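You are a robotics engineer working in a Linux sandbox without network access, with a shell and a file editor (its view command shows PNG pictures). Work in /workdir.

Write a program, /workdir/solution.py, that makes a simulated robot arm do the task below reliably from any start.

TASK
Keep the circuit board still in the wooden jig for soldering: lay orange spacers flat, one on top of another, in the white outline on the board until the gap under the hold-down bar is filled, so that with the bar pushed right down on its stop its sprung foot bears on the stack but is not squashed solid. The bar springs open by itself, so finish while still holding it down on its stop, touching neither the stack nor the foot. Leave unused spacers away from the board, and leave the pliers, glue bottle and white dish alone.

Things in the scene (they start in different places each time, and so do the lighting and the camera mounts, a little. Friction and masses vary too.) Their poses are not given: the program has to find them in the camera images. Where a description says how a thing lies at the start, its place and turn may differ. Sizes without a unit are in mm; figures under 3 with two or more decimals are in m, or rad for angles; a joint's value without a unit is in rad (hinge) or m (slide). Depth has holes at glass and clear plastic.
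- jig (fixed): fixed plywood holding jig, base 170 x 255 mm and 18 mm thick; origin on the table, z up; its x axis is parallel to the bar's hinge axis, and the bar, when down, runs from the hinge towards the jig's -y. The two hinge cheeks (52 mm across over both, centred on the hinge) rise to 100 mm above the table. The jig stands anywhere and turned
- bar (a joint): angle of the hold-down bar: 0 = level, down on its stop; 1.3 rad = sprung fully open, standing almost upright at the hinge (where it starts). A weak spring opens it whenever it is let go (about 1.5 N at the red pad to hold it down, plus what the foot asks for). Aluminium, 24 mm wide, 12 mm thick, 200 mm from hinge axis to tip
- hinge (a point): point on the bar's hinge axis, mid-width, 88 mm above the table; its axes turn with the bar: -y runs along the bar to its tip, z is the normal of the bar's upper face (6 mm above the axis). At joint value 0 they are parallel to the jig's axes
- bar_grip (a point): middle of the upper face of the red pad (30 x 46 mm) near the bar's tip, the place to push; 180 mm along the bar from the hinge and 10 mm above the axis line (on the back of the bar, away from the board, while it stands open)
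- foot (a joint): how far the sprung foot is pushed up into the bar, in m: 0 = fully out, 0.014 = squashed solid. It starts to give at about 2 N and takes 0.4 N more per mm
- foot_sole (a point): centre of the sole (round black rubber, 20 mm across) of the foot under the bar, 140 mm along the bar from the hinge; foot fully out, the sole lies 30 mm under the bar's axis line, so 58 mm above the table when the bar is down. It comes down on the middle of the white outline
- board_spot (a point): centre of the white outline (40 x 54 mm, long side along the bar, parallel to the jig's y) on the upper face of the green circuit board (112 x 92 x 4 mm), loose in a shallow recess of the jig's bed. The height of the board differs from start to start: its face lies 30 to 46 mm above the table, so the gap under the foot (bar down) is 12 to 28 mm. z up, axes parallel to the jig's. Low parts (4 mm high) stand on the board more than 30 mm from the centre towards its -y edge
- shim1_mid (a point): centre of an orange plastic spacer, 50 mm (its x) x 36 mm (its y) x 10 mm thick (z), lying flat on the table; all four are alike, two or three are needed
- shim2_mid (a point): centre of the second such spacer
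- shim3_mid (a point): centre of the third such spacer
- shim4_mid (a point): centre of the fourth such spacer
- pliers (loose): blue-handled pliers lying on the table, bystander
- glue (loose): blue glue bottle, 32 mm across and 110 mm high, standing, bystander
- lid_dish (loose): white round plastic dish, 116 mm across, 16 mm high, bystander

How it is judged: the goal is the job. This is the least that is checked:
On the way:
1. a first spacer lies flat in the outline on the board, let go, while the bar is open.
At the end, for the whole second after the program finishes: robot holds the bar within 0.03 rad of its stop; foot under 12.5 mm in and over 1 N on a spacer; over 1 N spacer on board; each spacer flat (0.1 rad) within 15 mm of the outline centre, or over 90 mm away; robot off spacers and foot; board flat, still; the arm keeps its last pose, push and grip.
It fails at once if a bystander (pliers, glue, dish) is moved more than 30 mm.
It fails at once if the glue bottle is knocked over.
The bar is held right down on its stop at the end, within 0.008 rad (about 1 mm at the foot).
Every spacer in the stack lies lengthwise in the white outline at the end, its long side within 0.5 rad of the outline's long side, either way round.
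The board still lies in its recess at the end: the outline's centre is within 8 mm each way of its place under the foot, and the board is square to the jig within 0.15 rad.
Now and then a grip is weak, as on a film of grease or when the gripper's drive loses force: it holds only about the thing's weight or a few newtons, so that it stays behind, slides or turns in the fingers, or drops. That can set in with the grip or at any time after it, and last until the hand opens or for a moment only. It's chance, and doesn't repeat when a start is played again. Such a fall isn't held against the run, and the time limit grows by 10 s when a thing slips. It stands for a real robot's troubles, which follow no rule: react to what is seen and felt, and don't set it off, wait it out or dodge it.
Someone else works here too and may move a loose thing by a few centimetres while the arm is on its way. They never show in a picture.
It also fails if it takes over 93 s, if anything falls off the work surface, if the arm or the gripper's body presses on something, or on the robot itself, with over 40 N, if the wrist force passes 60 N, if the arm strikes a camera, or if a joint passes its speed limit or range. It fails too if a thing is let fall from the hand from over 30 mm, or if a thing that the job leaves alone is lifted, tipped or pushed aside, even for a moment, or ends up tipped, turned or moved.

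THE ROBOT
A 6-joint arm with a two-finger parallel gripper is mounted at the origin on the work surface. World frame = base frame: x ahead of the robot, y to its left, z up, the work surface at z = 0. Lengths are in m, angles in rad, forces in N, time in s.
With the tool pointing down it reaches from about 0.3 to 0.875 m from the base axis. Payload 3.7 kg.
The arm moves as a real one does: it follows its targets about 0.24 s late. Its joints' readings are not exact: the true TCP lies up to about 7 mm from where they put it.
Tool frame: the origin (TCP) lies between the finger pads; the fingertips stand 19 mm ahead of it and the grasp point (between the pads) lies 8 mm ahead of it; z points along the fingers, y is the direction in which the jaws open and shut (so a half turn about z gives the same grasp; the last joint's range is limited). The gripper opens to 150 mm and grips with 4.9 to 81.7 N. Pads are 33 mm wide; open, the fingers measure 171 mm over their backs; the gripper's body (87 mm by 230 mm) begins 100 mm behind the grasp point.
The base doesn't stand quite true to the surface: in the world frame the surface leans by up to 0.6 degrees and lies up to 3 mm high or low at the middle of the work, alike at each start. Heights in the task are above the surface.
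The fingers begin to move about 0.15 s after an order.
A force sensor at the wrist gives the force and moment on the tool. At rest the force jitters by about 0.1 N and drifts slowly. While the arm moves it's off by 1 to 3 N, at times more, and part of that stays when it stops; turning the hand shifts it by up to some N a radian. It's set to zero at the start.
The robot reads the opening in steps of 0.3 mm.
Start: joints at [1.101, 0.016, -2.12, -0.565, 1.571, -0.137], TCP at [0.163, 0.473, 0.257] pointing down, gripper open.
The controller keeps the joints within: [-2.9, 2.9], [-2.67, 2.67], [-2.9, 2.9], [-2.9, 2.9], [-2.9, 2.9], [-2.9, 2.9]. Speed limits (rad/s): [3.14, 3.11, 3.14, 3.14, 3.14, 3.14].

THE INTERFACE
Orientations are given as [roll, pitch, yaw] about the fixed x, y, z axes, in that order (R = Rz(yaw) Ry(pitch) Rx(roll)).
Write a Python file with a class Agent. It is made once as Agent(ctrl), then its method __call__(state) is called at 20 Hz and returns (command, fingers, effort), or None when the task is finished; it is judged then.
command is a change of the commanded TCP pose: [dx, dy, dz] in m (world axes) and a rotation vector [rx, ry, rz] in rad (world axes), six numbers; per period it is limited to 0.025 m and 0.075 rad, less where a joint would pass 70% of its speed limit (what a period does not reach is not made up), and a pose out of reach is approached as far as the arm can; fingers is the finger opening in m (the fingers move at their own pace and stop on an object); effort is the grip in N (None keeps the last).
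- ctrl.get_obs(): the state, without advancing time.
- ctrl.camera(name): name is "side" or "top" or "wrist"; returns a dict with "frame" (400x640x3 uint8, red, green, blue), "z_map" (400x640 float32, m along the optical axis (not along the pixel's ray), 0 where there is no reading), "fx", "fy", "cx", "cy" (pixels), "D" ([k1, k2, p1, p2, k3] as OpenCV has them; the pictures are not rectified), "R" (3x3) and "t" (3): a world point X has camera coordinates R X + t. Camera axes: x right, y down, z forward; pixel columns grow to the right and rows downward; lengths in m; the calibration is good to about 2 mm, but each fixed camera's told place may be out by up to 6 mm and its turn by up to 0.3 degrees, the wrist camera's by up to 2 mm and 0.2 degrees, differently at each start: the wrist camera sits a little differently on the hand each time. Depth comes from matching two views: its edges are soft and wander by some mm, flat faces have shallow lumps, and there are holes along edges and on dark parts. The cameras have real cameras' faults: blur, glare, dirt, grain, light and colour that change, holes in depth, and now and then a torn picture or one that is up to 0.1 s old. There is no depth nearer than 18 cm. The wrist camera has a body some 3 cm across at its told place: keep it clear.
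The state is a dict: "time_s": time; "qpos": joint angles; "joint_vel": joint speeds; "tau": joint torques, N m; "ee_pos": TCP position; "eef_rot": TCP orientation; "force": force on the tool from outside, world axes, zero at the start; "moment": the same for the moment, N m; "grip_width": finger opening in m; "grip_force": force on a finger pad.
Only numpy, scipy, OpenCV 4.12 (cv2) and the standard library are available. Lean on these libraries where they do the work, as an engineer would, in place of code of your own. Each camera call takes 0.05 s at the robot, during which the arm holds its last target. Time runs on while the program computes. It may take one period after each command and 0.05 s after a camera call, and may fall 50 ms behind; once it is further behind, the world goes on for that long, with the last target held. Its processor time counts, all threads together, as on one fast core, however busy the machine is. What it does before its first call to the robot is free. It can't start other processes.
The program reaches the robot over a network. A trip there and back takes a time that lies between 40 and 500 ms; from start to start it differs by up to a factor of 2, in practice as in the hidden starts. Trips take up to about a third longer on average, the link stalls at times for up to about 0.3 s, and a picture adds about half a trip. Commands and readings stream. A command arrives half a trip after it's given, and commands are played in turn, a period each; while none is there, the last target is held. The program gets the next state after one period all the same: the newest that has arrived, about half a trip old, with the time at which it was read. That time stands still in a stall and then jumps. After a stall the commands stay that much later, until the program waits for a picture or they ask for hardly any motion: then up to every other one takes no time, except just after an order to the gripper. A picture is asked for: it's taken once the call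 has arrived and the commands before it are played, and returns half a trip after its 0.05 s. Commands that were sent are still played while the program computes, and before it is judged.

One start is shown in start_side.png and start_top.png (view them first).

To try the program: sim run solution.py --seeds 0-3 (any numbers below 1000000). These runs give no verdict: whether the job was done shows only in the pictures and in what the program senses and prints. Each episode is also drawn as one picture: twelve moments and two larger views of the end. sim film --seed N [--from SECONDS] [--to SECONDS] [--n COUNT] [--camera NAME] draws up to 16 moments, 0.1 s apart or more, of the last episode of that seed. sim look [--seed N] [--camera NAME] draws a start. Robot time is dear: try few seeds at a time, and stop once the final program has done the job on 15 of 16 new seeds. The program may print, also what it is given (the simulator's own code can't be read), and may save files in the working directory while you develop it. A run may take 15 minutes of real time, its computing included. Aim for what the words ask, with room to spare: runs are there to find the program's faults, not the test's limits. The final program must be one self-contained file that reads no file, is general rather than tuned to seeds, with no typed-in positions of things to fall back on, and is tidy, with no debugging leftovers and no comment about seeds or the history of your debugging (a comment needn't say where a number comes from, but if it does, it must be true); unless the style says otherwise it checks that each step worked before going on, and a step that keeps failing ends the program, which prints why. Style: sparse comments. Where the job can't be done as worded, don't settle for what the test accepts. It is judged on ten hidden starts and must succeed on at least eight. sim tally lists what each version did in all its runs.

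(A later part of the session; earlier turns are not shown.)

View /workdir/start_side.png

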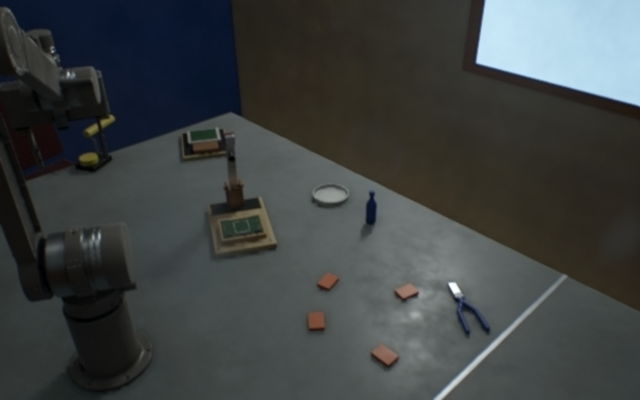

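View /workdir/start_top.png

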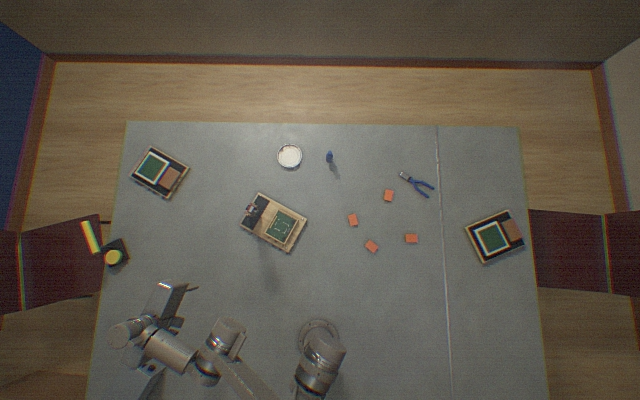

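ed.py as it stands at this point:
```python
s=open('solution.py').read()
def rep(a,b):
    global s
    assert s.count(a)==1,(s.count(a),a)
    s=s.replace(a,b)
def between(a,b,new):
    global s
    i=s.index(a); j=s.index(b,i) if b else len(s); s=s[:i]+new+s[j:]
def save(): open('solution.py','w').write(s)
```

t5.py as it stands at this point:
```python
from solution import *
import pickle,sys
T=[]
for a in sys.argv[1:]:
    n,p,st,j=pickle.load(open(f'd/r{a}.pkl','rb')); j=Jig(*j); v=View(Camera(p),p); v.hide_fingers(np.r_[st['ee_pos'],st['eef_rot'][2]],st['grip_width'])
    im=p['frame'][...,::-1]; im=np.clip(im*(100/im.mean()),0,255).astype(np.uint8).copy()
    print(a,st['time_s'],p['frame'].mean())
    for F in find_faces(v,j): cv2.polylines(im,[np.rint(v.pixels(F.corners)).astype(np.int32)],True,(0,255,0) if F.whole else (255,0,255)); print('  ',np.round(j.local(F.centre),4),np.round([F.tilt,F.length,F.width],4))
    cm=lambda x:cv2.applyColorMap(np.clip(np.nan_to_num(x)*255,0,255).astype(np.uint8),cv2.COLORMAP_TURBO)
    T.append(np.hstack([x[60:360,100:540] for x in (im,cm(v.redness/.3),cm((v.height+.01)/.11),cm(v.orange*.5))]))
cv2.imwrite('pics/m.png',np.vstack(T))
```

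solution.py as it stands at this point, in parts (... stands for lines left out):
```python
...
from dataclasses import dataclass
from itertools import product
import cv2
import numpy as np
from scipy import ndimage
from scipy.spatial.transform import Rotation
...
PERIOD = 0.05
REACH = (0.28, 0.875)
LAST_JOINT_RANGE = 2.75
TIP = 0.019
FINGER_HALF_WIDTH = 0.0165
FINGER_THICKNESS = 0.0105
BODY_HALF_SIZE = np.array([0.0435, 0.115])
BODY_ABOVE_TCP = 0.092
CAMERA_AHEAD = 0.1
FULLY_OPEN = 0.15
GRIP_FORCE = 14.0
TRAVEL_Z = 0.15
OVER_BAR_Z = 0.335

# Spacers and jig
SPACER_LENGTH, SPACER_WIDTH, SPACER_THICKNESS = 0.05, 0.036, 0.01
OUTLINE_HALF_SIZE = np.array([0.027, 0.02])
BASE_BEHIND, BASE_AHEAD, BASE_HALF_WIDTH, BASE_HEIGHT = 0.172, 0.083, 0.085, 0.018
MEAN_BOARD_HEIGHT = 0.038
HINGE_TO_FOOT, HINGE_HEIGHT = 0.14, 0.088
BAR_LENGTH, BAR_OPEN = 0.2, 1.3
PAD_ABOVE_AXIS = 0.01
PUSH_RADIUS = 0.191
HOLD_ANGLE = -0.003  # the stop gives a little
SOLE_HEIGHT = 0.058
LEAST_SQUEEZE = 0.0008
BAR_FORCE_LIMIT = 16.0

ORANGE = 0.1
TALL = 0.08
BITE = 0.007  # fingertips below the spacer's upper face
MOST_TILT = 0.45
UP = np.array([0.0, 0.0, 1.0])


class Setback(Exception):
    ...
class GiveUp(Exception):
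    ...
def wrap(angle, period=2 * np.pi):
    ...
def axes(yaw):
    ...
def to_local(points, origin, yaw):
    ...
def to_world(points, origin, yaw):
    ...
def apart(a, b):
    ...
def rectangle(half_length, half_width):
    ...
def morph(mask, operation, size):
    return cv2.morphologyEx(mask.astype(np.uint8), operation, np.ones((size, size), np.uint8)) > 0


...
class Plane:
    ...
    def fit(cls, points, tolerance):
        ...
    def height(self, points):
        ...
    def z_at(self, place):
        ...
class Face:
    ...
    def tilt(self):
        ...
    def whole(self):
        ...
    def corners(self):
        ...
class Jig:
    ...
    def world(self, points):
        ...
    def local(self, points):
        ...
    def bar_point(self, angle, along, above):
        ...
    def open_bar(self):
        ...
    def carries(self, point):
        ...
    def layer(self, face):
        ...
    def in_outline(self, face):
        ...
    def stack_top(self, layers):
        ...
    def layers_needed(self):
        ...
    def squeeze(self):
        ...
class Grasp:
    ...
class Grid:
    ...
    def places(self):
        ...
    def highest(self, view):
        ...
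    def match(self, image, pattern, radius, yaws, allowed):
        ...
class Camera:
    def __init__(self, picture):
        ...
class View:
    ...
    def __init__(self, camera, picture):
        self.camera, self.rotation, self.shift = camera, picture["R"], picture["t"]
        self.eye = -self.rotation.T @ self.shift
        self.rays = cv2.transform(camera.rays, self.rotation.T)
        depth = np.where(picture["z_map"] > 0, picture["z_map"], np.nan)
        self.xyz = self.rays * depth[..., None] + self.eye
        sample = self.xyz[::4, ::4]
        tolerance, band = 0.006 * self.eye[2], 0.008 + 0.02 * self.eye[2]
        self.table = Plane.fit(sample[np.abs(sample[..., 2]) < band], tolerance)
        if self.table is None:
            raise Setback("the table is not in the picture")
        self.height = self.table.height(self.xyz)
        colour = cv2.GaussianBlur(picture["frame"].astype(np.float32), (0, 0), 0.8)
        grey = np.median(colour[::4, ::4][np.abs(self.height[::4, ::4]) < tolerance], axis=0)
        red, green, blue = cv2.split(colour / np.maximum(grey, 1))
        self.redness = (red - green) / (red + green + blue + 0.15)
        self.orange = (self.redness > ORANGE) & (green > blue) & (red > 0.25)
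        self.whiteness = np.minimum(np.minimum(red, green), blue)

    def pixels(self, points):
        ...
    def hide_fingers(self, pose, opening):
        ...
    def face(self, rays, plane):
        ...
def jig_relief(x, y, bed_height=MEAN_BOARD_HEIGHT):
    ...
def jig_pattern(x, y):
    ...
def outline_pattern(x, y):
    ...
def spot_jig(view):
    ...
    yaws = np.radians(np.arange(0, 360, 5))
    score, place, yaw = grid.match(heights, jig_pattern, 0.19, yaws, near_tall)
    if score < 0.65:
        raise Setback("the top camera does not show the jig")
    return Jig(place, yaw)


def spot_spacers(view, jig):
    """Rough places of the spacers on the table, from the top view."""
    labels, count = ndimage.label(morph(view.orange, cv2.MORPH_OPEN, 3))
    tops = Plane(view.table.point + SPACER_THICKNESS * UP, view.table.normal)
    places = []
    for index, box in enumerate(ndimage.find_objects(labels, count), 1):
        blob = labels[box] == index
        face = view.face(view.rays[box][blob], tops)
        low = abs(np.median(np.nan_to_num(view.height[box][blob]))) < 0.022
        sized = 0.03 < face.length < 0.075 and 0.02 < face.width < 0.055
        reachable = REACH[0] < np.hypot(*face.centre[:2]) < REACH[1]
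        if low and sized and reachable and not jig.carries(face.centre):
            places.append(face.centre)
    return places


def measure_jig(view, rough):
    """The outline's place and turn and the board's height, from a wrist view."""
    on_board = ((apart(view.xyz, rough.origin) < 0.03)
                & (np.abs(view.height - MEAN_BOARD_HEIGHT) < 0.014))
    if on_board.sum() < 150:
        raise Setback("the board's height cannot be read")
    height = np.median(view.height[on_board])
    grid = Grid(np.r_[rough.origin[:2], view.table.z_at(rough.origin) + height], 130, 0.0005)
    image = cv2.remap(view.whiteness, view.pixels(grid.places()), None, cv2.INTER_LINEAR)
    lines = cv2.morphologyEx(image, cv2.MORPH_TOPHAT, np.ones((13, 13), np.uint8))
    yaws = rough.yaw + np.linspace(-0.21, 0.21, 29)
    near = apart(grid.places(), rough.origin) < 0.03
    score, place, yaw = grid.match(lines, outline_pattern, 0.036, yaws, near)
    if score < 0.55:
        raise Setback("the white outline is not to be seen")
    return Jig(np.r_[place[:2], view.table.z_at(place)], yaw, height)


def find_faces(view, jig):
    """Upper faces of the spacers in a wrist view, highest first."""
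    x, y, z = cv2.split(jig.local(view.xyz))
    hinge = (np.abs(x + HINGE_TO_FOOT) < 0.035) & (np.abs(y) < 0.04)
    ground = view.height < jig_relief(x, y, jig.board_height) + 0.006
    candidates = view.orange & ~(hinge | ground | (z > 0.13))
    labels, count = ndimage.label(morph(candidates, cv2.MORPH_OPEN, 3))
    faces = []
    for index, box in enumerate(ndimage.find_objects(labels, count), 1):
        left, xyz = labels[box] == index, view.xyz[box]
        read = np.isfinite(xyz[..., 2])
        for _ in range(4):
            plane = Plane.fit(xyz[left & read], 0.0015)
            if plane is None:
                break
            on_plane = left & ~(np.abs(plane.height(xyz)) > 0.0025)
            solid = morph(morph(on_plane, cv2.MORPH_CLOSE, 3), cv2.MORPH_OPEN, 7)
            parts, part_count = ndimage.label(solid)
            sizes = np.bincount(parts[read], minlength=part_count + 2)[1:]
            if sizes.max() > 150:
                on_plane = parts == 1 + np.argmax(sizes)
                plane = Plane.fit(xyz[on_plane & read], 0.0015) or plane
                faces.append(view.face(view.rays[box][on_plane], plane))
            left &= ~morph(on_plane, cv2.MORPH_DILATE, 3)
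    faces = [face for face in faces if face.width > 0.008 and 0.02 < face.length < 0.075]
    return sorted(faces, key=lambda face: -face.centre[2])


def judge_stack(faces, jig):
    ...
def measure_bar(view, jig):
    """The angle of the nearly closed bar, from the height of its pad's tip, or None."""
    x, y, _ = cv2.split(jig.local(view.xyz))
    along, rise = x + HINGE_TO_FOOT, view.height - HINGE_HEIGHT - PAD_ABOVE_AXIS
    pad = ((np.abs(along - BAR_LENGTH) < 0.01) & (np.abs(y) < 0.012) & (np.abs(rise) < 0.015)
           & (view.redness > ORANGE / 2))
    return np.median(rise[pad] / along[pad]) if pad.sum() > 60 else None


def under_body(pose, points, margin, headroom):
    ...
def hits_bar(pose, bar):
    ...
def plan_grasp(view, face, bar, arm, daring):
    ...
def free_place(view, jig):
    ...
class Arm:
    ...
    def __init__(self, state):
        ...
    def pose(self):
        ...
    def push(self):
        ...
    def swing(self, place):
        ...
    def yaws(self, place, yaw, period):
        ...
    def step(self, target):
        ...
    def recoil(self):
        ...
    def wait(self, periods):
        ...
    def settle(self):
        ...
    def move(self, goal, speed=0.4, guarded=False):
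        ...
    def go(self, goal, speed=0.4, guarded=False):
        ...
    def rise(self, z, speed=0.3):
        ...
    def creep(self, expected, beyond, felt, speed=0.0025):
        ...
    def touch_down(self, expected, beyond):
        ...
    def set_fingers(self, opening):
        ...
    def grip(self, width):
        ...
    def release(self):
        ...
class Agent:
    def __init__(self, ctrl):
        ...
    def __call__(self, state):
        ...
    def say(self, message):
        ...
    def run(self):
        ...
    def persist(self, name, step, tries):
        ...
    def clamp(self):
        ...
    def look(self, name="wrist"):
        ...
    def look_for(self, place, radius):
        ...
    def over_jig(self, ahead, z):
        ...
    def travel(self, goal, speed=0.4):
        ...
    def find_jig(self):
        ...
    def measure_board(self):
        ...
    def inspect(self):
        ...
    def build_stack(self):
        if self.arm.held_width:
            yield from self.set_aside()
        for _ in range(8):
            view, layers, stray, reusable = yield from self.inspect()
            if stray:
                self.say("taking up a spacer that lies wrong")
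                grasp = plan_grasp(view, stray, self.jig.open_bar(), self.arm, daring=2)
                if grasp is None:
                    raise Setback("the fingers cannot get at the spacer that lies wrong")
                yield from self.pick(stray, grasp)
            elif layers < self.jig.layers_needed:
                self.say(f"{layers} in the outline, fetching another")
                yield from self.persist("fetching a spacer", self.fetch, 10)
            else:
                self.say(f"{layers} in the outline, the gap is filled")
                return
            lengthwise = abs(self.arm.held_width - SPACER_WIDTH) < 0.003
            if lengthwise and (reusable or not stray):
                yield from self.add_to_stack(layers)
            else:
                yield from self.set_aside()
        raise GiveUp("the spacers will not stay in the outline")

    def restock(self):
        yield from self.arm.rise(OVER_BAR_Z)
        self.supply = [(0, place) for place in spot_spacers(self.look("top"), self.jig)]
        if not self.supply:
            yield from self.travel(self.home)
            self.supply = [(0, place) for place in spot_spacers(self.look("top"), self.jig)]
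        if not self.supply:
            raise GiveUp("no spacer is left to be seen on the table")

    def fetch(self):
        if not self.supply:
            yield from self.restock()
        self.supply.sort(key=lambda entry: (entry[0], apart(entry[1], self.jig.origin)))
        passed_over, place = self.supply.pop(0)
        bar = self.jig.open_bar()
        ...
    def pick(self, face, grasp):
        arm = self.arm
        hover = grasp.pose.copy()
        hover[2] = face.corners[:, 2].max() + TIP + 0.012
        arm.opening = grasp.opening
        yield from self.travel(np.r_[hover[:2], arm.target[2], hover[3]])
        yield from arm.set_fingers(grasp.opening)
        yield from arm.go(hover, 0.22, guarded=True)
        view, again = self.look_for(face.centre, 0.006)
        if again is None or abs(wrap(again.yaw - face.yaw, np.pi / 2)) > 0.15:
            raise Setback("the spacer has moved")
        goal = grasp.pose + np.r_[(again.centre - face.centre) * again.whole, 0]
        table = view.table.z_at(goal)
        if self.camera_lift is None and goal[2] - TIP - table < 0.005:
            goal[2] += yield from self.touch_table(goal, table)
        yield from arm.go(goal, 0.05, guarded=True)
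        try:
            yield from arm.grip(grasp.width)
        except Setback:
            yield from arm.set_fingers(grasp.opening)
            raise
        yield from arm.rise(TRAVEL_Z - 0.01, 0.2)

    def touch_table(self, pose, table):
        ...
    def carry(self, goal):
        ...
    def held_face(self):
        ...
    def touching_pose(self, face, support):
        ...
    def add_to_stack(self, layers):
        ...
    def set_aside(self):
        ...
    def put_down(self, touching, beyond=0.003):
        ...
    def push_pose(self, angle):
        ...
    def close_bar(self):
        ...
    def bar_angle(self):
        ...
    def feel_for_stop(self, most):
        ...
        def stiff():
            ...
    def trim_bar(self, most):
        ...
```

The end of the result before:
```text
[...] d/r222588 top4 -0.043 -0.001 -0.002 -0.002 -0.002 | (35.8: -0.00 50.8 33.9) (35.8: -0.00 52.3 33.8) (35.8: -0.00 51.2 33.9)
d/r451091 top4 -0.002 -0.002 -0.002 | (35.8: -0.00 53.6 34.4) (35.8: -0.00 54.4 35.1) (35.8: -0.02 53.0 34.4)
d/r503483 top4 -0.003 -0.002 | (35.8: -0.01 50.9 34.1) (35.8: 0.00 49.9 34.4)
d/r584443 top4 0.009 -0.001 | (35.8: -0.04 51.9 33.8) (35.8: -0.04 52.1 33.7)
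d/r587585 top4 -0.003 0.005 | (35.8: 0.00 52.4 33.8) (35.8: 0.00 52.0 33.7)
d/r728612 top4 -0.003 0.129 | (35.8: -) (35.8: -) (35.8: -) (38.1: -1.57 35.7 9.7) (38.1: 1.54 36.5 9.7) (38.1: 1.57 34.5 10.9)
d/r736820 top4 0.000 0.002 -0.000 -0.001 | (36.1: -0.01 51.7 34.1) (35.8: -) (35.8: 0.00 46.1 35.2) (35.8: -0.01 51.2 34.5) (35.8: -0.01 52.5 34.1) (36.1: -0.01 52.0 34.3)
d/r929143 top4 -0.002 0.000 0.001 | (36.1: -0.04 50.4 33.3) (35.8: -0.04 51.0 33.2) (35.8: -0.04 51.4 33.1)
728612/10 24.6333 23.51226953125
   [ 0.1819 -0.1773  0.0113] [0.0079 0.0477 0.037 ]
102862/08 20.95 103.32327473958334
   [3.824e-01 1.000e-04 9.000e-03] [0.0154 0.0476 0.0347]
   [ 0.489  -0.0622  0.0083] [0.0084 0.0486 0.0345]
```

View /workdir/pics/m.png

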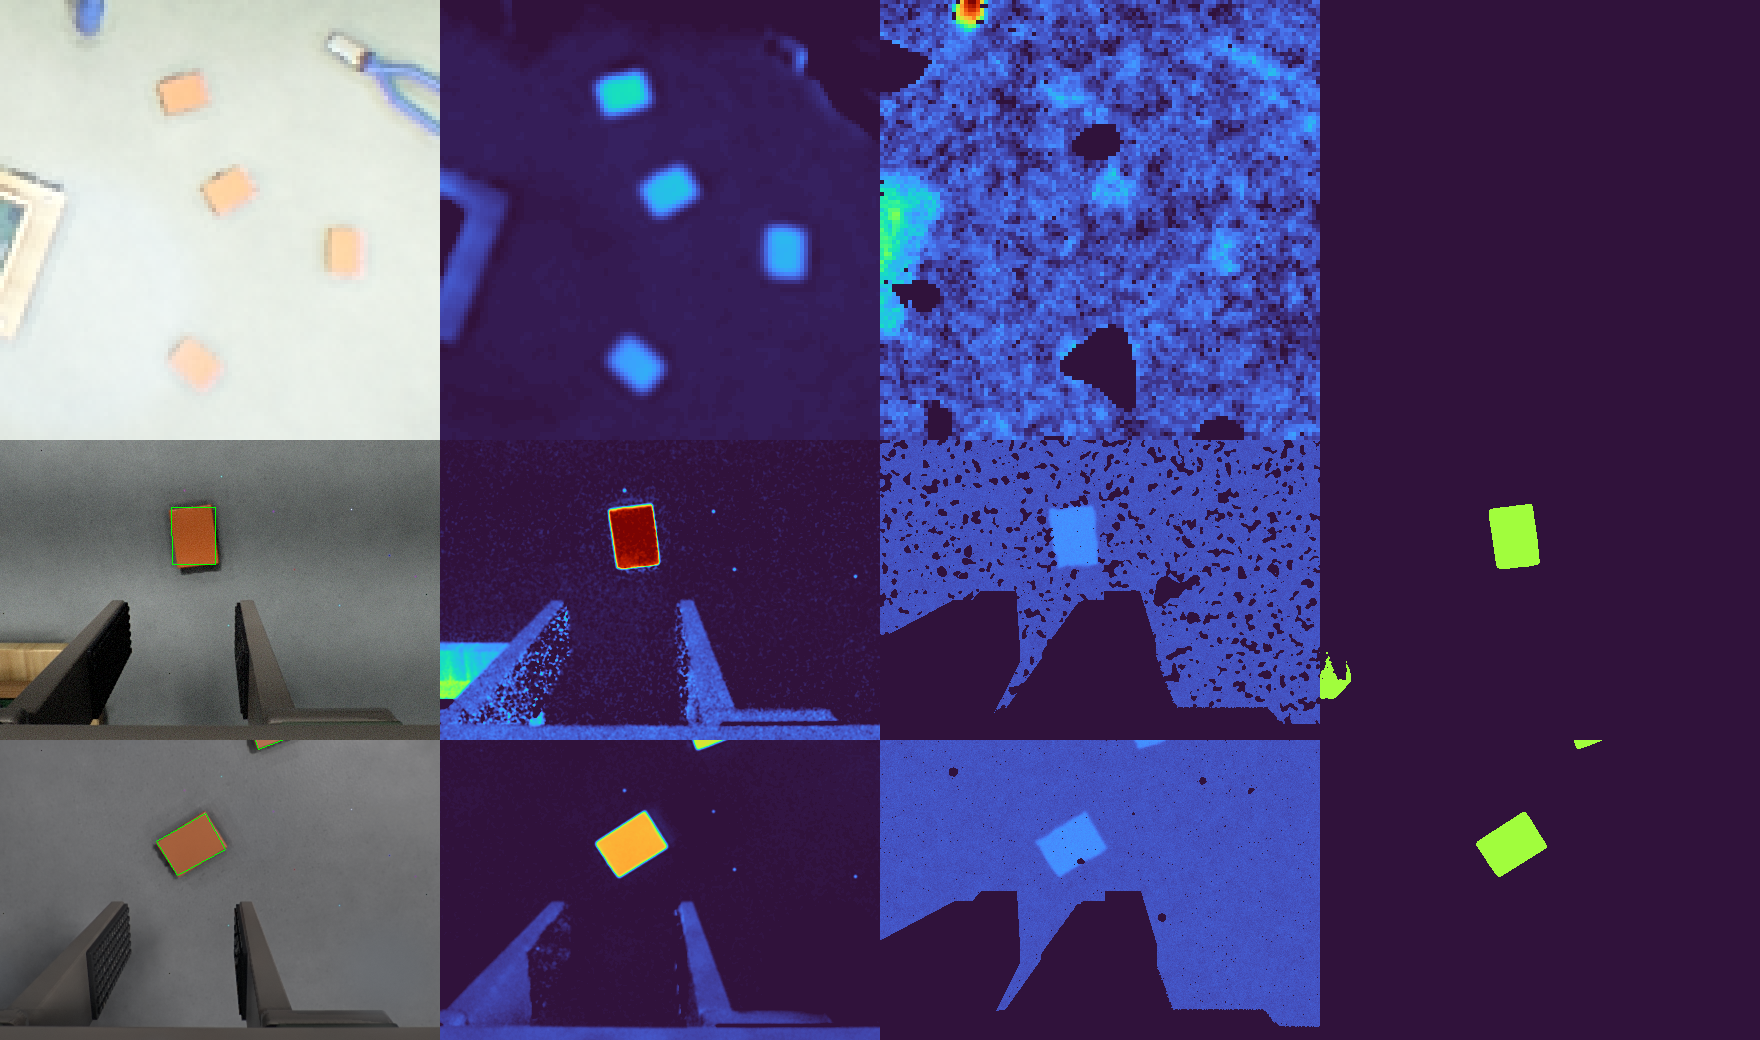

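```bash
cd /workdir; python3 - <<'E'
from ed import *
rep("""    return cv2.morphologyEx(mask.astype(np.uint8), operation, np.ones((size, size), np.uint8)) > 0
""","""    disc = np.hypot(*(np.indices((size, size)) - size // 2)) < size / 2
    return cv2.morphologyEx(mask.astype(np.uint8), operation, disc.astype(np.uint8)) > 0
""")
rep("ORANGE = 0.1\n","LEAST_REDNESS = 0.045\n")
rep("self.redness > ORANGE)","self.redness > LEAST_REDNESS)")
rep("view.redness > ORANGE / 2","view.redness > LEAST_REDNESS")
rep("(green > blue) &","(red > blue) &")
between("def spot_spacers(","def measure_jig",'''def spot_spacers(view, jig):
    """Rough places of the spacers on the table; paler blobs count only if some are missing."""
    tops = Plane(view.table.point + SPACER_THICKNESS * UP, view.table.normal)
    places = []
    for redness in (0.14, 0.1, 0.07, 0.045, 0.03):
        labels, count = ndimage.label(morph(view.redness > redness, cv2.MORPH_OPEN, 5))
        for index, box in enumerate(ndimage.find_objects(labels, count), 1):
            blob = labels[box] == index
            face = view.face(view.rays[box][blob], tops)
            low = abs(np.median(np.nan_to_num(view.height[box][blob]))) < 0.02
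            sized = 0.035 < face.length < 0.07 and 0.025 < face.width < 0.055
            reachable = REACH[0] < np.hypot(*face.centre[:2]) < REACH[1]
            new = all(apart(place, face.centre) > 0.03 for place in places)
            if low and sized and reachable and new and not jig.carries(face.centre):
                places.append(face.centre)
        if len(places) >= SPACER_COUNT:
            break
    return places


''')
rep("SPACER_LENGTH, SPACER_WIDTH, SPACER_THICKNESS =","SPACER_COUNT = 4\nSPACER_LENGTH, SPACER_WIDTH, SPACER_THICKNESS =")
rep("< 0.035) & (np.abs(y) < 0.04)","< 0.035) & (np.abs(y) < BASE_HALF_WIDTH)")
rep("""            solid = morph(morph(on_plane""","""            # Where depth is missing, only the colour tells the spacer from the plywood.
            on_plane &= read | (redness > 0.6 * np.median(redness[on_plane & read]))
            solid = morph(morph(on_plane""")
rep("left, xyz = labels[box] == index, view.xyz[box]","left, xyz, redness = labels[box] == index, view.xyz[box], view.redness[box]")
rep("""        if again is None or abs(wrap(again.yaw - face.yaw, np.pi / 2)) > 0.15:
            raise Setback("the spacer has moved")
        goal = grasp.pose + np.r_[(again.centre - face.centre) * again.whole, 0]
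""","""        twist = again and wrap(again.yaw - face.yaw, np.pi)
        if again is None or abs(twist) > 0.2:
            raise Setback("the spacer has moved")
        goal = grasp.pose + np.r_[again.centre - face.centre, twist] * again.whole
""")
rep("abs(self.arm.held_width - SPACER_WIDTH) < 0.003","abs(self.arm.held_width - SPACER_WIDTH) < 0.006")
between("    def restock(self):","    def fetch",'''    def restock(self):
        """Take the arm out of the top camera's way and look for spacers again."""
        yaw = self.arm.yaws(self.home, self.arm.target[3], np.pi / 4)[0]
        yield from self.travel(np.r_[self.home[:2], OVER_BAR_Z, yaw])
        self.supply = [(0, place) for place in spot_spacers(self.look("top"), self.jig)]
        if not self.supply:
            raise Setback("no spacer is to be seen on the table")
        yield from self.travel(self.over_jig(0.03, OVER_BAR_Z))

''')
save()
E
cat > t7.py <<'E'
from solution import *
import pickle,glob,time
np.set_printoptions(precision=3,suppress=True,linewidth=200)
for f in sorted(glob.glob('d/p_*')+glob.glob('d/r*/00.pkl')):
    o=pickle.load(open(f,'rb')); p=o['top'] if 'p_' in f else o[1]; v=View(Camera(p),p); j=spot_jig(v); t=time.time(); n=len(spot_spacers(v,j)); t=time.time()-t
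    import solution; solution.SPACER_COUNT=9; print(n,len(spot_spacers(v,j)),'%.2f'%t,end=' | '); solution.SPACER_COUNT=4
print()
cam=None
for over in (0,1):
 for d in sorted(glob.glob('d/r*')):
    prev=None; out=[]; held=[]; ver=[]
    for f in sorted(glob.glob(d+'/*.pkl')):
        n,p,st,j=pickle.load(open(f,'rb'))
        if n!='wrist' or np.isnan(j[2]): continue
        if over: p['frame']=(255*np.tanh(p['frame']/np.median(p['frame'])*1.15)).astype(np.uint8)
        cam=cam or Camera(p); v=View(cam,p); v.hide_fingers(np.r_[st['ee_pos'],st['eef_rot'][2]],st['grip_width']); F=find_faces(v,Jig(*j))
        if st['grip_width']>.14: l,s,_=judge_stack(F,Jig(*j)); ver.append('%d%s'%(l,'S' if s else '')); continue
        F=[x for x in F if apart(x.centre,st['ee_pos'])<.07]
        if .03<st['grip_width']<.045: held.append('(%.1f %.1f)'%(F[0].length*1e3,F[0].width*1e3) if F else '-')
        elif F and st['ee_pos'][2]<.05 and prev: out.append('%.3f'%wrap(F[0].yaw-prev.yaw,np.pi)+'!'*(not F[0].whole or not prev.whole))
        prev=F[0] if F else None
    print(d,*out,'|',*held,'|',*ver)
E
python3 t7.py
```

```text
4 5 0.01 | 4 4 0.01 | 4 4 0.01 | 4 4 0.01 | 4 5 0.00 | 4 4 0.01 | 4 5 0.00 | 4 4 0.01 | 4 4 0.01 | 4 4 0.02 | 4 4 0.01 | 4 4 0.01 | 4 4 0.00 | 4 5 0.01 | 4 4 0.00 | 4 4 0.00 | 4 4 0.00 | 4 4 0.01 | 4 5 0.00 | 4 4 0.01 | 4 4 0.00 | 4 4 0.01 | 4 4 0.00 | 
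d/r002249 0.006 0.040 -0.035 | (51.2 33.0) (51.8 33.4) (51.0 33.5) | 0 1 2 3
d/r006665 0.003 0.006 | (51.5 33.9) (51.3 34.1) (51.7 34.0) (51.7 34.4) | 0 0S 0S 1 1S 1S 2
d/r019082 -0.015 0.050 | (50.6 33.5) (52.0 33.6) | 0 1 2
d/r030125 -0.040 -0.010 | (50.4 33.8) (52.4 33.8) | 0 1 1S 1S 1S 1S 1S 1S 1S 1S 1S 1S 1S 1S 1S
d/r102862 0.011 0.062 0.032 | (52.0 33.6) (50.5 34.6) (50.6 33.9) | 0 1 2 3
d/r193132 -0.016 0.032 -0.010 | (50.0 33.6) (50.6 33.2) (51.3 33.5) | 0 1 2 3
d/r222588 -0.038 0.003 0.019 -0.023 0.024 | (50.0 33.7) (52.2 33.6) (51.0 33.7) | 0 1 2 3
d/r451091 -0.004 -0.004 -0.038 | (52.2 34.1) (53.0 34.7) (51.9 34.3) | 0 1 1 2
d/r503483 -0.002 -0.026 | (50.3 33.9) (49.9 34.3) | 0 1 2
d/r584443 0.002 0.011 | - (51.9 33.3) | 0 1 2
d/r587585 0.032 -0.027 | (51.1 33.8) (50.9 33.6) | 0 1 2
d/r728612 0.001 0.041 | (52.4 33.9) (53.0 33.8) (52.4 33.6) (52.1 36.0) (52.1 36.3) (51.8 36.1) | 0 1 2
d/r736820 0.020 0.027 -0.007 -0.005 | (51.0 34.1) - (45.8 35.4) (50.7 34.4) (51.8 34.0) (51.9 34.3) | 0 0S 0S 0 1 2 3
d/r929143 0.011 -0.007 0.046 | (51.1 33.5) (51.5 33.0) (51.3 33.2) | 0 1 2 3
d/r002249 0.004 0.003 | (52.1 33.5) (52.1 33.7) (51.5 33.6) | 0 1 2 3
d/r006665 -0.014 0.014 | (51.5 33.9) (51.7 34.2) (52.7 34.0) (52.9 34.4) | 0 0S 0S 1 1S 1S 2
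d/r019082 -0.021! 0.018 | (50.0 33.9) (50.3 33.6) | 0 1 2
d/r030125 -0.033 -0.011 | (47.4 34.1) (48.7 34.5) | 0 1 1S 1S 1S 1S 1S 1S 1S 1S 1S 1S 1S 1S 1S
d/r102862 -0.006 0.060 0.046 | (55.3 34.0) (51.9 34.8) (51.5 34.2) | 0 1 2 3
d/r193132 0.007 0.021 0.002 | (45.2 34.0) (45.6 33.8) (43.7 34.3) | 0 1 2 3
d/r222588 -0.033 -0.009 -0.018 -0.006 0.040 | (35.3 29.8) (35.7 33.3) (37.8 34.5) | 0 1 2 3
d/r451091 -1.486! 1.542! | (52.1 35.6) - (35.4 9.6) | 0 0 0 0
d/r503483 | (45.1 34.1) (44.1 34.4) | 0 1 2
d/r584443 -0.033 0.011 | (35.7 15.2) (48.0 34.8) | 0 0 0S
d/r587585 0.004 -0.045 | (52.5 33.5) (51.6 33.7) | 0 1 2
d/r728612 -0.002 0.036 | - - - (34.9 9.1) (35.4 9.6) (33.9 10.3) | 0 1 2
d/r736820 -0.023 0.007 -0.002 -0.007 | (51.0 34.0) - (46.3 35.2) (50.8 34.4) (50.8 33.8) (51.7 34.2) | 0 0S 0S 0 1 2 3
d/r929143 0.005! -1.512! | (49.8 34.6) (49.4 33.4) (49.9 33.7) | 0 1 2 2S
```

```bash
cd /workdir; python3 t5.py 584443/06; awk 'length>100' solution.py; sed -n '/^class Arm/,$p' solution.py
```

View /workdir/pics/m.png

```text
584443/06 17.6083 108.90969921875
        """A wrist view and the spacer nearest to place in it (or None); bad pictures are retaken."""
class Arm:
    """Motions, as generators that yield one command a period."""

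    def __init__(self, state):
        self.state = state
        self.target = np.r_[state["ee_pos"], state["eef_rot"][2]]
        self.opening = FULLY_OPEN
        self.held_width = None

    @property
    def pose(self):
        yaw = self.target[3] + wrap(self.state["eef_rot"][2] - self.target[3])
        return np.r_[self.state["ee_pos"], yaw]

    @property
    def push(self):
        return self.state["force"][2]

    def swing(self, place):
        return wrap(np.arctan2(place[1], place[0]) - np.arctan2(self.pose[1], self.pose[0]))

    def yaws(self, place, yaw, period):
        """Equivalents of yaw that the last joint can reach at place, nearest first."""
        options = self.pose[3] + wrap(yaw - self.pose[3], period) + period * np.arange(-2, 3)
        last_joint = self.state["qpos"][5] + self.swing(place) - (options - self.pose[3])
        options = options[np.abs(last_joint) < LAST_JOINT_RANGE]
        return sorted(options, key=lambda option: abs(option - self.target[3]))

    def step(self, target):
        change, self.target = target - self.target, np.array(target)
        yield [*change[:3], 0.0, 0.0, change[3]], self.opening, GRIP_FORCE
        if self.held_width and self.state["grip_width"] < 0.6 * self.held_width:
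            self.held_width = None
            yield from self.recoil()
            raise Setback("the spacer slipped out of the fingers")

    def recoil(self):
        """Take back the descent that has been commanded but not yet made."""
        lift = np.clip(self.pose[2] + 0.006 - self.target[2], 0, 0.048)
        for part in np.diff(np.r_[np.arange(0, lift, 0.016), lift]):
            yield from self.step(self.target + [0, 0, part, 0])

    def wait(self, periods):
        """Hold still; returns the mean upward force."""
        pushes = []
        for _ in range(periods):
            yield from self.step(self.target)
            pushes.append(self.push)
        return np.mean(pushes)

    def settle(self):
        resting = 0
        for _ in range(80):
            error = self.target - self.pose
            resting = resting + 1 if np.abs(self.state["joint_vel"]).max() < 0.025 else 0
            if resting and np.linalg.norm(error[:3]) < 0.002 and abs(error[3]) < 0.01:
                return
            if resting > 12 and np.linalg.norm(self.state["force"]) < 12:
                # The controller has dropped part of a command: ask for the rest again.
                goal, self.target, resting = self.target, self.pose, -10
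                yield from self.move(goal, 0.05)
            yield from self.step(self.target)
        raise Setback("the arm did not reach its goal")

    def move(self, goal, speed=0.4, guarded=False):
        start, span = self.target, goal - self.target
        # Close to the base the joints reach their speed limits sooner.
        radius = max(REACH[0], min(np.hypot(*start[:2]), np.hypot(*goal[:2])))
        speed = min(speed, 1.8 * (radius - 0.21))
        seconds = max(np.linalg.norm(span[:3]) / speed, abs(span[3]) / 1.4,
                      abs(span[3] - self.swing(goal)) / 1.7)
        pace = np.convolve(np.ones(int(seconds / PERIOD) + 1), np.ones(6))
        rest = self.push
        for share in np.cumsum(pace) / pace.sum():
            yield from self.step(start + share * span)
            if guarded and self.push - rest > 8:
                yield from self.recoil()
                raise Setback("the hand met something on its way down")

    def go(self, goal, speed=0.4, guarded=False):
        yield from self.move(goal, speed, guarded)
        yield from self.settle()

    def rise(self, z, speed=0.3):
        if self.target[2] < z - 0.001:
            yield from self.move(np.r_[self.target[:2], z, self.target[3]], speed)

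    def creep(self, expected, beyond, felt, speed=0.0025):
        """Creep down until felt(), or to `beyond` under the expected height; returns felt()."""
        for _ in range(300):
            found = felt()
            if found or self.pose[2] < expected - beyond:
                break
            pace = speed * (2 if self.pose[2] > expected + 0.002 else 1)
            # The arm is stiff: the command must never get far ahead of the reading.
            if self.pose[2] - self.target[2] > 0.0009 + 0.2 * pace:
                pace /= 4
            yield from self.step(self.target - [0, 0, pace * PERIOD, 0])
        yield from self.step(np.r_[self.target[:2], self.pose[2], self.target[3]])
        return found

    def touch_down(self, expected, beyond):
        rest = yield from self.wait(3)
        return (yield from self.creep(expected, beyond, lambda: self.push > rest + 1.5))

    def set_fingers(self, opening):
        self.opening = opening
        for _ in range(50):
            if abs(self.state["grip_width"] - opening) < 0.002:
                return
            yield from self.step(self.target)
        raise Setback("the fingers did not reach their opening")

    def grip(self, width):
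        self.opening = 0.0
        for _ in range(30):
            yield from self.step(self.target)
            if self.state["grip_force"] > GRIP_FORCE / 2 or self.state["grip_width"] < width / 2:
                break
        yield from self.wait(3)
        if abs(self.state["grip_width"] - width) > 0.008:
            raise Setback("the fingers did not close on the spacer")
        self.held_width = self.state["grip_width"]

    def release(self):
        self.held_width = None
        yield from self.set_fingers(self.state["grip_width"] + 0.014)


class Agent:
    def __init__(self, ctrl):
        self.ctrl = ctrl
        self.arm = Arm(ctrl.get_obs())
        self.home = self.arm.target
        self.cameras = {}
        self.camera_lift = None
        self.jig = None
        self.supply = []  # (times passed over, rough place) of each spacer on the table
        self.job = self.run()

    def __call__(self, state):
        self.arm.state = state
        return next(self.job, None)

    def say(self, message):
        print(f"{self.arm.state['time_s']:5.1f} s  {message}")

    def run(self):
        try:
            yield from self.persist("finding the jig", self.find_jig, 4)
            yield from self.persist("measuring the board", self.measure_board, 4)
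            yield from self.persist("clamping the board", self.clamp, 2)
        except GiveUp as reason:
            self.say(f"giving up: {reason}")

    def persist(self, name, step, tries):
        for _ in range(tries):
            try:
                return (yield from step())
            except Setback as setback:
                self.say(f"{name}: {setback}")
        raise GiveUp(f"{name} failed {tries} times")

    def clamp(self):
        yield from self.persist("building the stack", self.build_stack, 6)
        yield from self.close_bar()

    def look(self, name="wrist"):
        picture = self.ctrl.camera(name)
        if name not in self.cameras:
            self.cameras[name] = Camera(picture)
        if name == "wrist" and self.camera_lift:
            picture = dict(picture, t=picture["t"] - picture["R"] @ UP * self.camera_lift)
        view = View(self.cameras[name], picture)
        if name == "wrist":
            view.hide_fingers(self.arm.pose, self.arm.state["grip_width"])
        return view

    def look_for(self, place, radius):
        """A wrist view and the spacer nearest to place in it (or None); bad pictures are retaken."""
        for _ in range(3):
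            view = self.look()
            faces = [face for face in find_faces(view, self.jig)
                     if np.linalg.norm(face.centre - place) < radius]
            face = min(faces, default=None,
                       key=lambda f: np.linalg.norm(f.centre - place) + 0.02 * (not f.whole))
            if face and face.whole:
                break
        return view, face

    def over_jig(self, ahead, z):
        """A pose on the jig's midline, with the camera on the side away from the bar."""
        place = self.jig.world([ahead, 0, z])
        for skew in (0, 0.15, -0.15):
            for yaw in self.arm.yaws(place, self.jig.yaw + skew, 2 * np.pi):
                return np.r_[place, yaw]
        raise GiveUp("the hand cannot turn far enough to line up with the jig")

    def travel(self, goal, speed=0.4):
        """Go to goal above the loose things: straight, round the open bar, or over it."""
        yield from self.arm.rise(TRAVEL_Z - 0.01)
        start, bar = self.arm.target, self.jig.open_bar()
        front = self.jig.world([0.1, 0, TRAVEL_Z])
        routes = [[goal]] + [[np.r_[front, pose[3]], goal] for pose in (goal, start)]
        for route in routes:
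            legs = zip([start] + route, route)
            if not any(hits_bar(pose, bar) for a, b in legs for pose in np.linspace(a, b, 25)):
                break
        else:
            route = [np.r_[pose[:2], OVER_BAR_Z, pose[3]] for pose in (start, goal)] + [goal]
        for pose in route:
            yield from self.arm.move(pose, speed)
        yield from self.arm.settle()

    def find_jig(self):
        yield from self.arm.wait(1)
        view = self.look("top")
        self.jig = spot_jig(view)
        self.supply = [(0, place) for place in spot_spacers(view, self.jig)]

    def measure_board(self):
        yield from self.travel(self.over_jig(0.03, TRAVEL_Z))
        first = measure_jig(self.look(), self.jig)
        second = measure_jig(self.look(), first)
        if (apart(first.origin, second.origin) > 0.002
                or abs(first.board_height - second.board_height) > 0.001):
            raise Setback("two pictures of the board disagree")
        self.jig = second
        self.say(f"board {1000 * second.board_height:.1f} mm high: {second.layers_needed} spacers"
                 f" will push the foot in by {1000 * second.squeeze:.1f} mm")

    def inspect(self):
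        """A view of the board and the verdict on it; a bad verdict gets a second picture."""
        yield from self.arm.rise(TRAVEL_Z - 0.03)
        self.arm.opening = FULLY_OPEN
        yield from self.travel(self.over_jig(0.015, TRAVEL_Z + 0.01))
        yield from self.arm.set_fingers(FULLY_OPEN)
        for _ in range(2):
            view = self.look()
            layers, stray, reusable = judge_stack(find_faces(view, self.jig), self.jig)
            middle = view.height[apart(view.xyz, self.jig.origin) < 0.012]
            expected = self.jig.board_height + layers * SPACER_THICKNESS
            if not stray and len(middle) and abs(np.median(middle) - expected) < 0.003:
                return view, layers, None, False
        if not stray:
            raise Setback("the stack's height does not fit the spacers seen")
        return view, layers, stray, reusable

    def build_stack(self):
        if self.arm.held_width:
            yield from self.set_aside()
        for _ in range(8):
            view, layers, stray, reusable = yield from self.inspect()
            if stray:
                self.say("taking up a spacer that lies wrong")
                grasp = plan_grasp(view, stray, self.jig.open_bar(), self.arm, daring=2)
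                if grasp is None:
                    raise Setback("the fingers cannot get at the spacer that lies wrong")
                yield from self.pick(stray, grasp)
            elif layers < self.jig.layers_needed:
                self.say(f"{layers} in the outline, fetching another")
                yield from self.persist("fetching a spacer", self.fetch, 10)
            else:
                self.say(f"{layers} in the outline, the gap is filled")
                return
            lengthwise = abs(self.arm.held_width - SPACER_WIDTH) < 0.006
            if lengthwise and (reusable or not stray):
                yield from self.add_to_stack(layers)
            else:
                yield from self.set_aside()
        raise GiveUp("the spacers will not stay in the outline")

    def restock(self):
        """Take the arm out of the top camera's way and look for spacers again."""
        yaw = self.arm.yaws(self.home, self.arm.target[3], np.pi / 4)[0]
        yield from self.travel(np.r_[self.home[:2], OVER_BAR_Z, yaw])
        self.supply = [(0, place) for place in spot_spacers(self.look("top"), self.jig)]
        if not self.supply:
            raise Setback("no spacer is to be seen on the table")
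        yield from self.travel(self.over_jig(0.03, OVER_BAR_Z))

    def fetch(self):
        if not self.supply:
            yield from self.restock()
        self.supply.sort(key=lambda entry: (entry[0], apart(entry[1], self.jig.origin)))
        passed_over, place = self.supply.pop(0)
        bar = self.jig.open_bar()
        yaw = self.arm.yaws(place, self.jig.yaw, np.pi / 4)[0]
        lookout = np.r_[to_world([-0.035, 0, 0], place, yaw)[:2], TRAVEL_Z, yaw]
        while hits_bar(lookout, bar):
            lookout[2] += 0.02
        yield from self.arm.rise(TRAVEL_Z - 0.01)
        self.arm.opening = SPACER_WIDTH + 0.022
        yield from self.travel(lookout)
        view, face = self.look_for(place, 0.1)
        if face is None or self.jig.carries(face.centre):
            raise Setback("no spacer lies where one was expected")
        grasp = plan_grasp(view, face, bar, self.arm, passed_over) if face.whole else None
        if grasp is None:
            if passed_over < 2:
                self.supply.append((passed_over + 1, face.centre))
            raise Setback("this spacer is awkward to get at, trying another")
        try:
            yield from self.pick(face, grasp)
        except Setback:
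            self.supply.append((passed_over, face.centre))
            raise

    def pick(self, face, grasp):
        arm = self.arm
        hover = grasp.pose.copy()
        hover[2] = face.corners[:, 2].max() + TIP + 0.012
        arm.opening = grasp.opening
        yield from self.travel(np.r_[hover[:2], arm.target[2], hover[3]])
        yield from arm.set_fingers(grasp.opening)
        yield from arm.go(hover, 0.22, guarded=True)
        view, again = self.look_for(face.centre, 0.006)
        twist = again and wrap(again.yaw - face.yaw, np.pi)
        if again is None or abs(twist) > 0.2:
            raise Setback("the spacer has moved")
        goal = grasp.pose + np.r_[again.centre - face.centre, twist] * again.whole
        table = view.table.z_at(goal)
        if self.camera_lift is None and goal[2] - TIP - table < 0.005:
            goal[2] += yield from self.touch_table(goal, table)
        yield from arm.go(goal, 0.05, guarded=True)
        try:
            yield from arm.grip(grasp.width)
        except Setback:
            yield from arm.set_fingers(grasp.opening)
            raise
        yield from arm.rise(TRAVEL_Z - 0.01, 0.2)

    def touch_table(self, pose, table):
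        """Learn how far out the wrist camera's height is, by feeling for the table it sees."""
        arm = self.arm
        yield from arm.go(np.r_[pose[:2], table + TIP + 0.004, pose[3]], 0.05, guarded=True)
        yield from arm.wait(2)
        felt = yield from arm.touch_down(table + TIP, 0.004)
        self.camera_lift = np.clip(arm.pose[2] - TIP - table, -0.0035, 0.0035) if felt else 0.0
        self.jig.origin[2] += self.camera_lift
        return self.camera_lift

    def carry(self, goal):
        try:
            yield from self.travel(goal, 0.25)
        except Setback:
            if not self.arm.held_width and not self.jig.carries(self.arm.pose[:3]):
                self.supply.append((1, np.r_[self.arm.pose[:2], SPACER_THICKNESS]))
            raise

    def held_face(self):
        return self.look_for(self.arm.pose[:3] - (TIP - BITE) * UP, 0.028)[1]

    def touching_pose(self, face, support):
        """The pose at which the held spacer, seen as face, just rests centred on support."""
        middle = face.centre - face.normal * SPACER_THICKNESS / 2
        bottom = face.centre[2] - SPACER_THICKNESS * face.normal[2]
        if face.tilt > 0.04:
            bottom -= np.ptp(face.corners[:, 2]) / 2
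        return self.arm.pose + np.r_[(support - middle)[:2], support[2] - bottom, 0]

    def add_to_stack(self, layers):
        top = self.jig.stack_top(layers)
        yield from self.carry(self.over_jig(0, self.jig.local(top)[2] + TIP + 0.04))
        face = self.held_face()
        if face and face.tilt > MOST_TILT:
            self.say("the spacer has turned in the fingers")
            yield from self.set_aside()
        elif face and face.whole:
            yield from self.put_down(self.touching_pose(face, top))
        else:
            self.say("the held spacer is not seen clearly, laying it as it was gripped")
            yield from self.put_down(np.r_[top + (TIP + 0.003) * UP, self.arm.target[3]], 0.002)

    def set_aside(self):
        yield from self.carry(self.over_jig(0.08, TRAVEL_Z + 0.03))
        place = free_place(self.look(), self.jig)
        yaw = self.arm.yaws(place, self.arm.target[3], np.pi / 4)[0]
        yield from self.carry(np.r_[place[:2], TRAVEL_Z, yaw])
        self.supply.append((0, place + SPACER_THICKNESS * UP))
        yield from self.arm.go(np.r_[place + (TIP + 0.045) * UP, yaw], 0.2, guarded=True)
        face = self.held_face()
        if face and face.whole:
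            yield from self.put_down(self.touching_pose(face, place), 0.008)
        else:
            yield from self.put_down(np.r_[place + (TIP + 0.025) * UP, yaw], 0.027)

    def put_down(self, touching, beyond=0.003):
        """Lower the spacer until it touches, and let go.

        The last stretch is crept, since a spacer that slips there ends up under the fingertips.
        """
        arm = self.arm
        yield from arm.go(touching + [0, 0, BITE + 0.001, 0], 0.08, guarded=True)
        if not (yield from arm.touch_down(touching[2], beyond)):
            self.say("no touch felt, but the spacer is down by its measured height")
        yield from arm.release()

    def push_pose(self, angle):
        """The pose that puts the fingertips' leading edge on the red pad at this bar angle."""
        edge = self.jig.local(self.jig.bar_point(angle, PUSH_RADIUS, PAD_ABOVE_AXIS))
        return self.over_jig(edge[0] - FINGER_HALF_WIDTH, edge[2] + TIP)

    def close_bar(self):
        arm = self.arm
        angle = behind = BAR_OPEN + 0.1
        start = self.push_pose(behind)
        arm.opening = 0.0
        yield from arm.rise(OVER_BAR_Z, 0.4)
        yield from arm.move(np.r_[start[:2], OVER_BAR_Z, start[3]])
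        yield from arm.go(start, 0.1, guarded=True)
        rest = yield from arm.wait(4)
        try:
            while angle > 0.014:
                angle -= PERIOD * min(0.6, 0.15 + 3 * (behind - angle), 0.01 + 2 * angle)
                yield from arm.step(self.push_pose(angle))
                if arm.push > rest + BAR_FORCE_LIMIT:
                    raise Setback("the bar is blocked short of its stop")
            yield from arm.settle()
            yield from self.feel_for_stop(rest + BAR_FORCE_LIMIT)
            held_at = yield from self.trim_bar(rest + BAR_FORCE_LIMIT)
        except Setback:
            for back in np.arange(angle, behind, 0.03):
                yield from arm.step(self.push_pose(back))
            yield from arm.rise(OVER_BAR_Z)
            raise
        seen = "angle not seen" if held_at is None else f"{held_at:.4f} rad"
        self.say(f"holding the bar on its stop: {seen}, {arm.push - rest:.1f} N")

    def bar_angle(self):
        angles = [measure_bar(self.look(), self.jig) for _ in range(3)]
        angles = [angle for angle in angles if angle is not None]
        return np.median(angles) if angles else None

    def feel_for_stop(self, most):
        """Creep until the bar turns stiff, near the height at which its stop should be."""
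        arm = self.arm
        yield from arm.wait(6)
        angle = self.bar_angle()
        yield from arm.wait(1)
        if angle is None:
            expected, doubt = self.push_pose(HOLD_ANGLE)[2], 0.0025
        else:
            expected, doubt = arm.pose[2] + (HOLD_ANGLE - angle) * PUSH_RADIUS, 0.0005
        trace = []

        def stiff():
            trace.append((arm.pose[2], arm.push))
            before = [push for z, push in trace if 0.0006 < z - arm.pose[2] < 0.0012]
            due = before and arm.pose[2] < expected + doubt
            return arm.push > (np.mean(before) + 1.0 if due else most)

        if not (yield from arm.creep(expected, doubt, stiff, 0.0012)):
            if angle is None:
                raise Setback("the bar is neither seen nor felt on its stop")
            self.say("the stop was not felt clearly, going by the bar's measured angle")

    def trim_bar(self, most):
        for _ in range(4):
            if (yield from self.arm.wait(16)) > most:
                break
            angle = self.bar_angle()
            if angle is None or abs(angle - HOLD_ANGLE) < 0.0027:
                return angle
            change = np.clip((HOLD_ANGLE - angle) * PUSH_RADIUS, -0.0004, 0.0002)
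            yield from self.arm.step(self.arm.target + [0, 0, change, 0])
        raise Setback("the bar does not come to rest on its stop")
```

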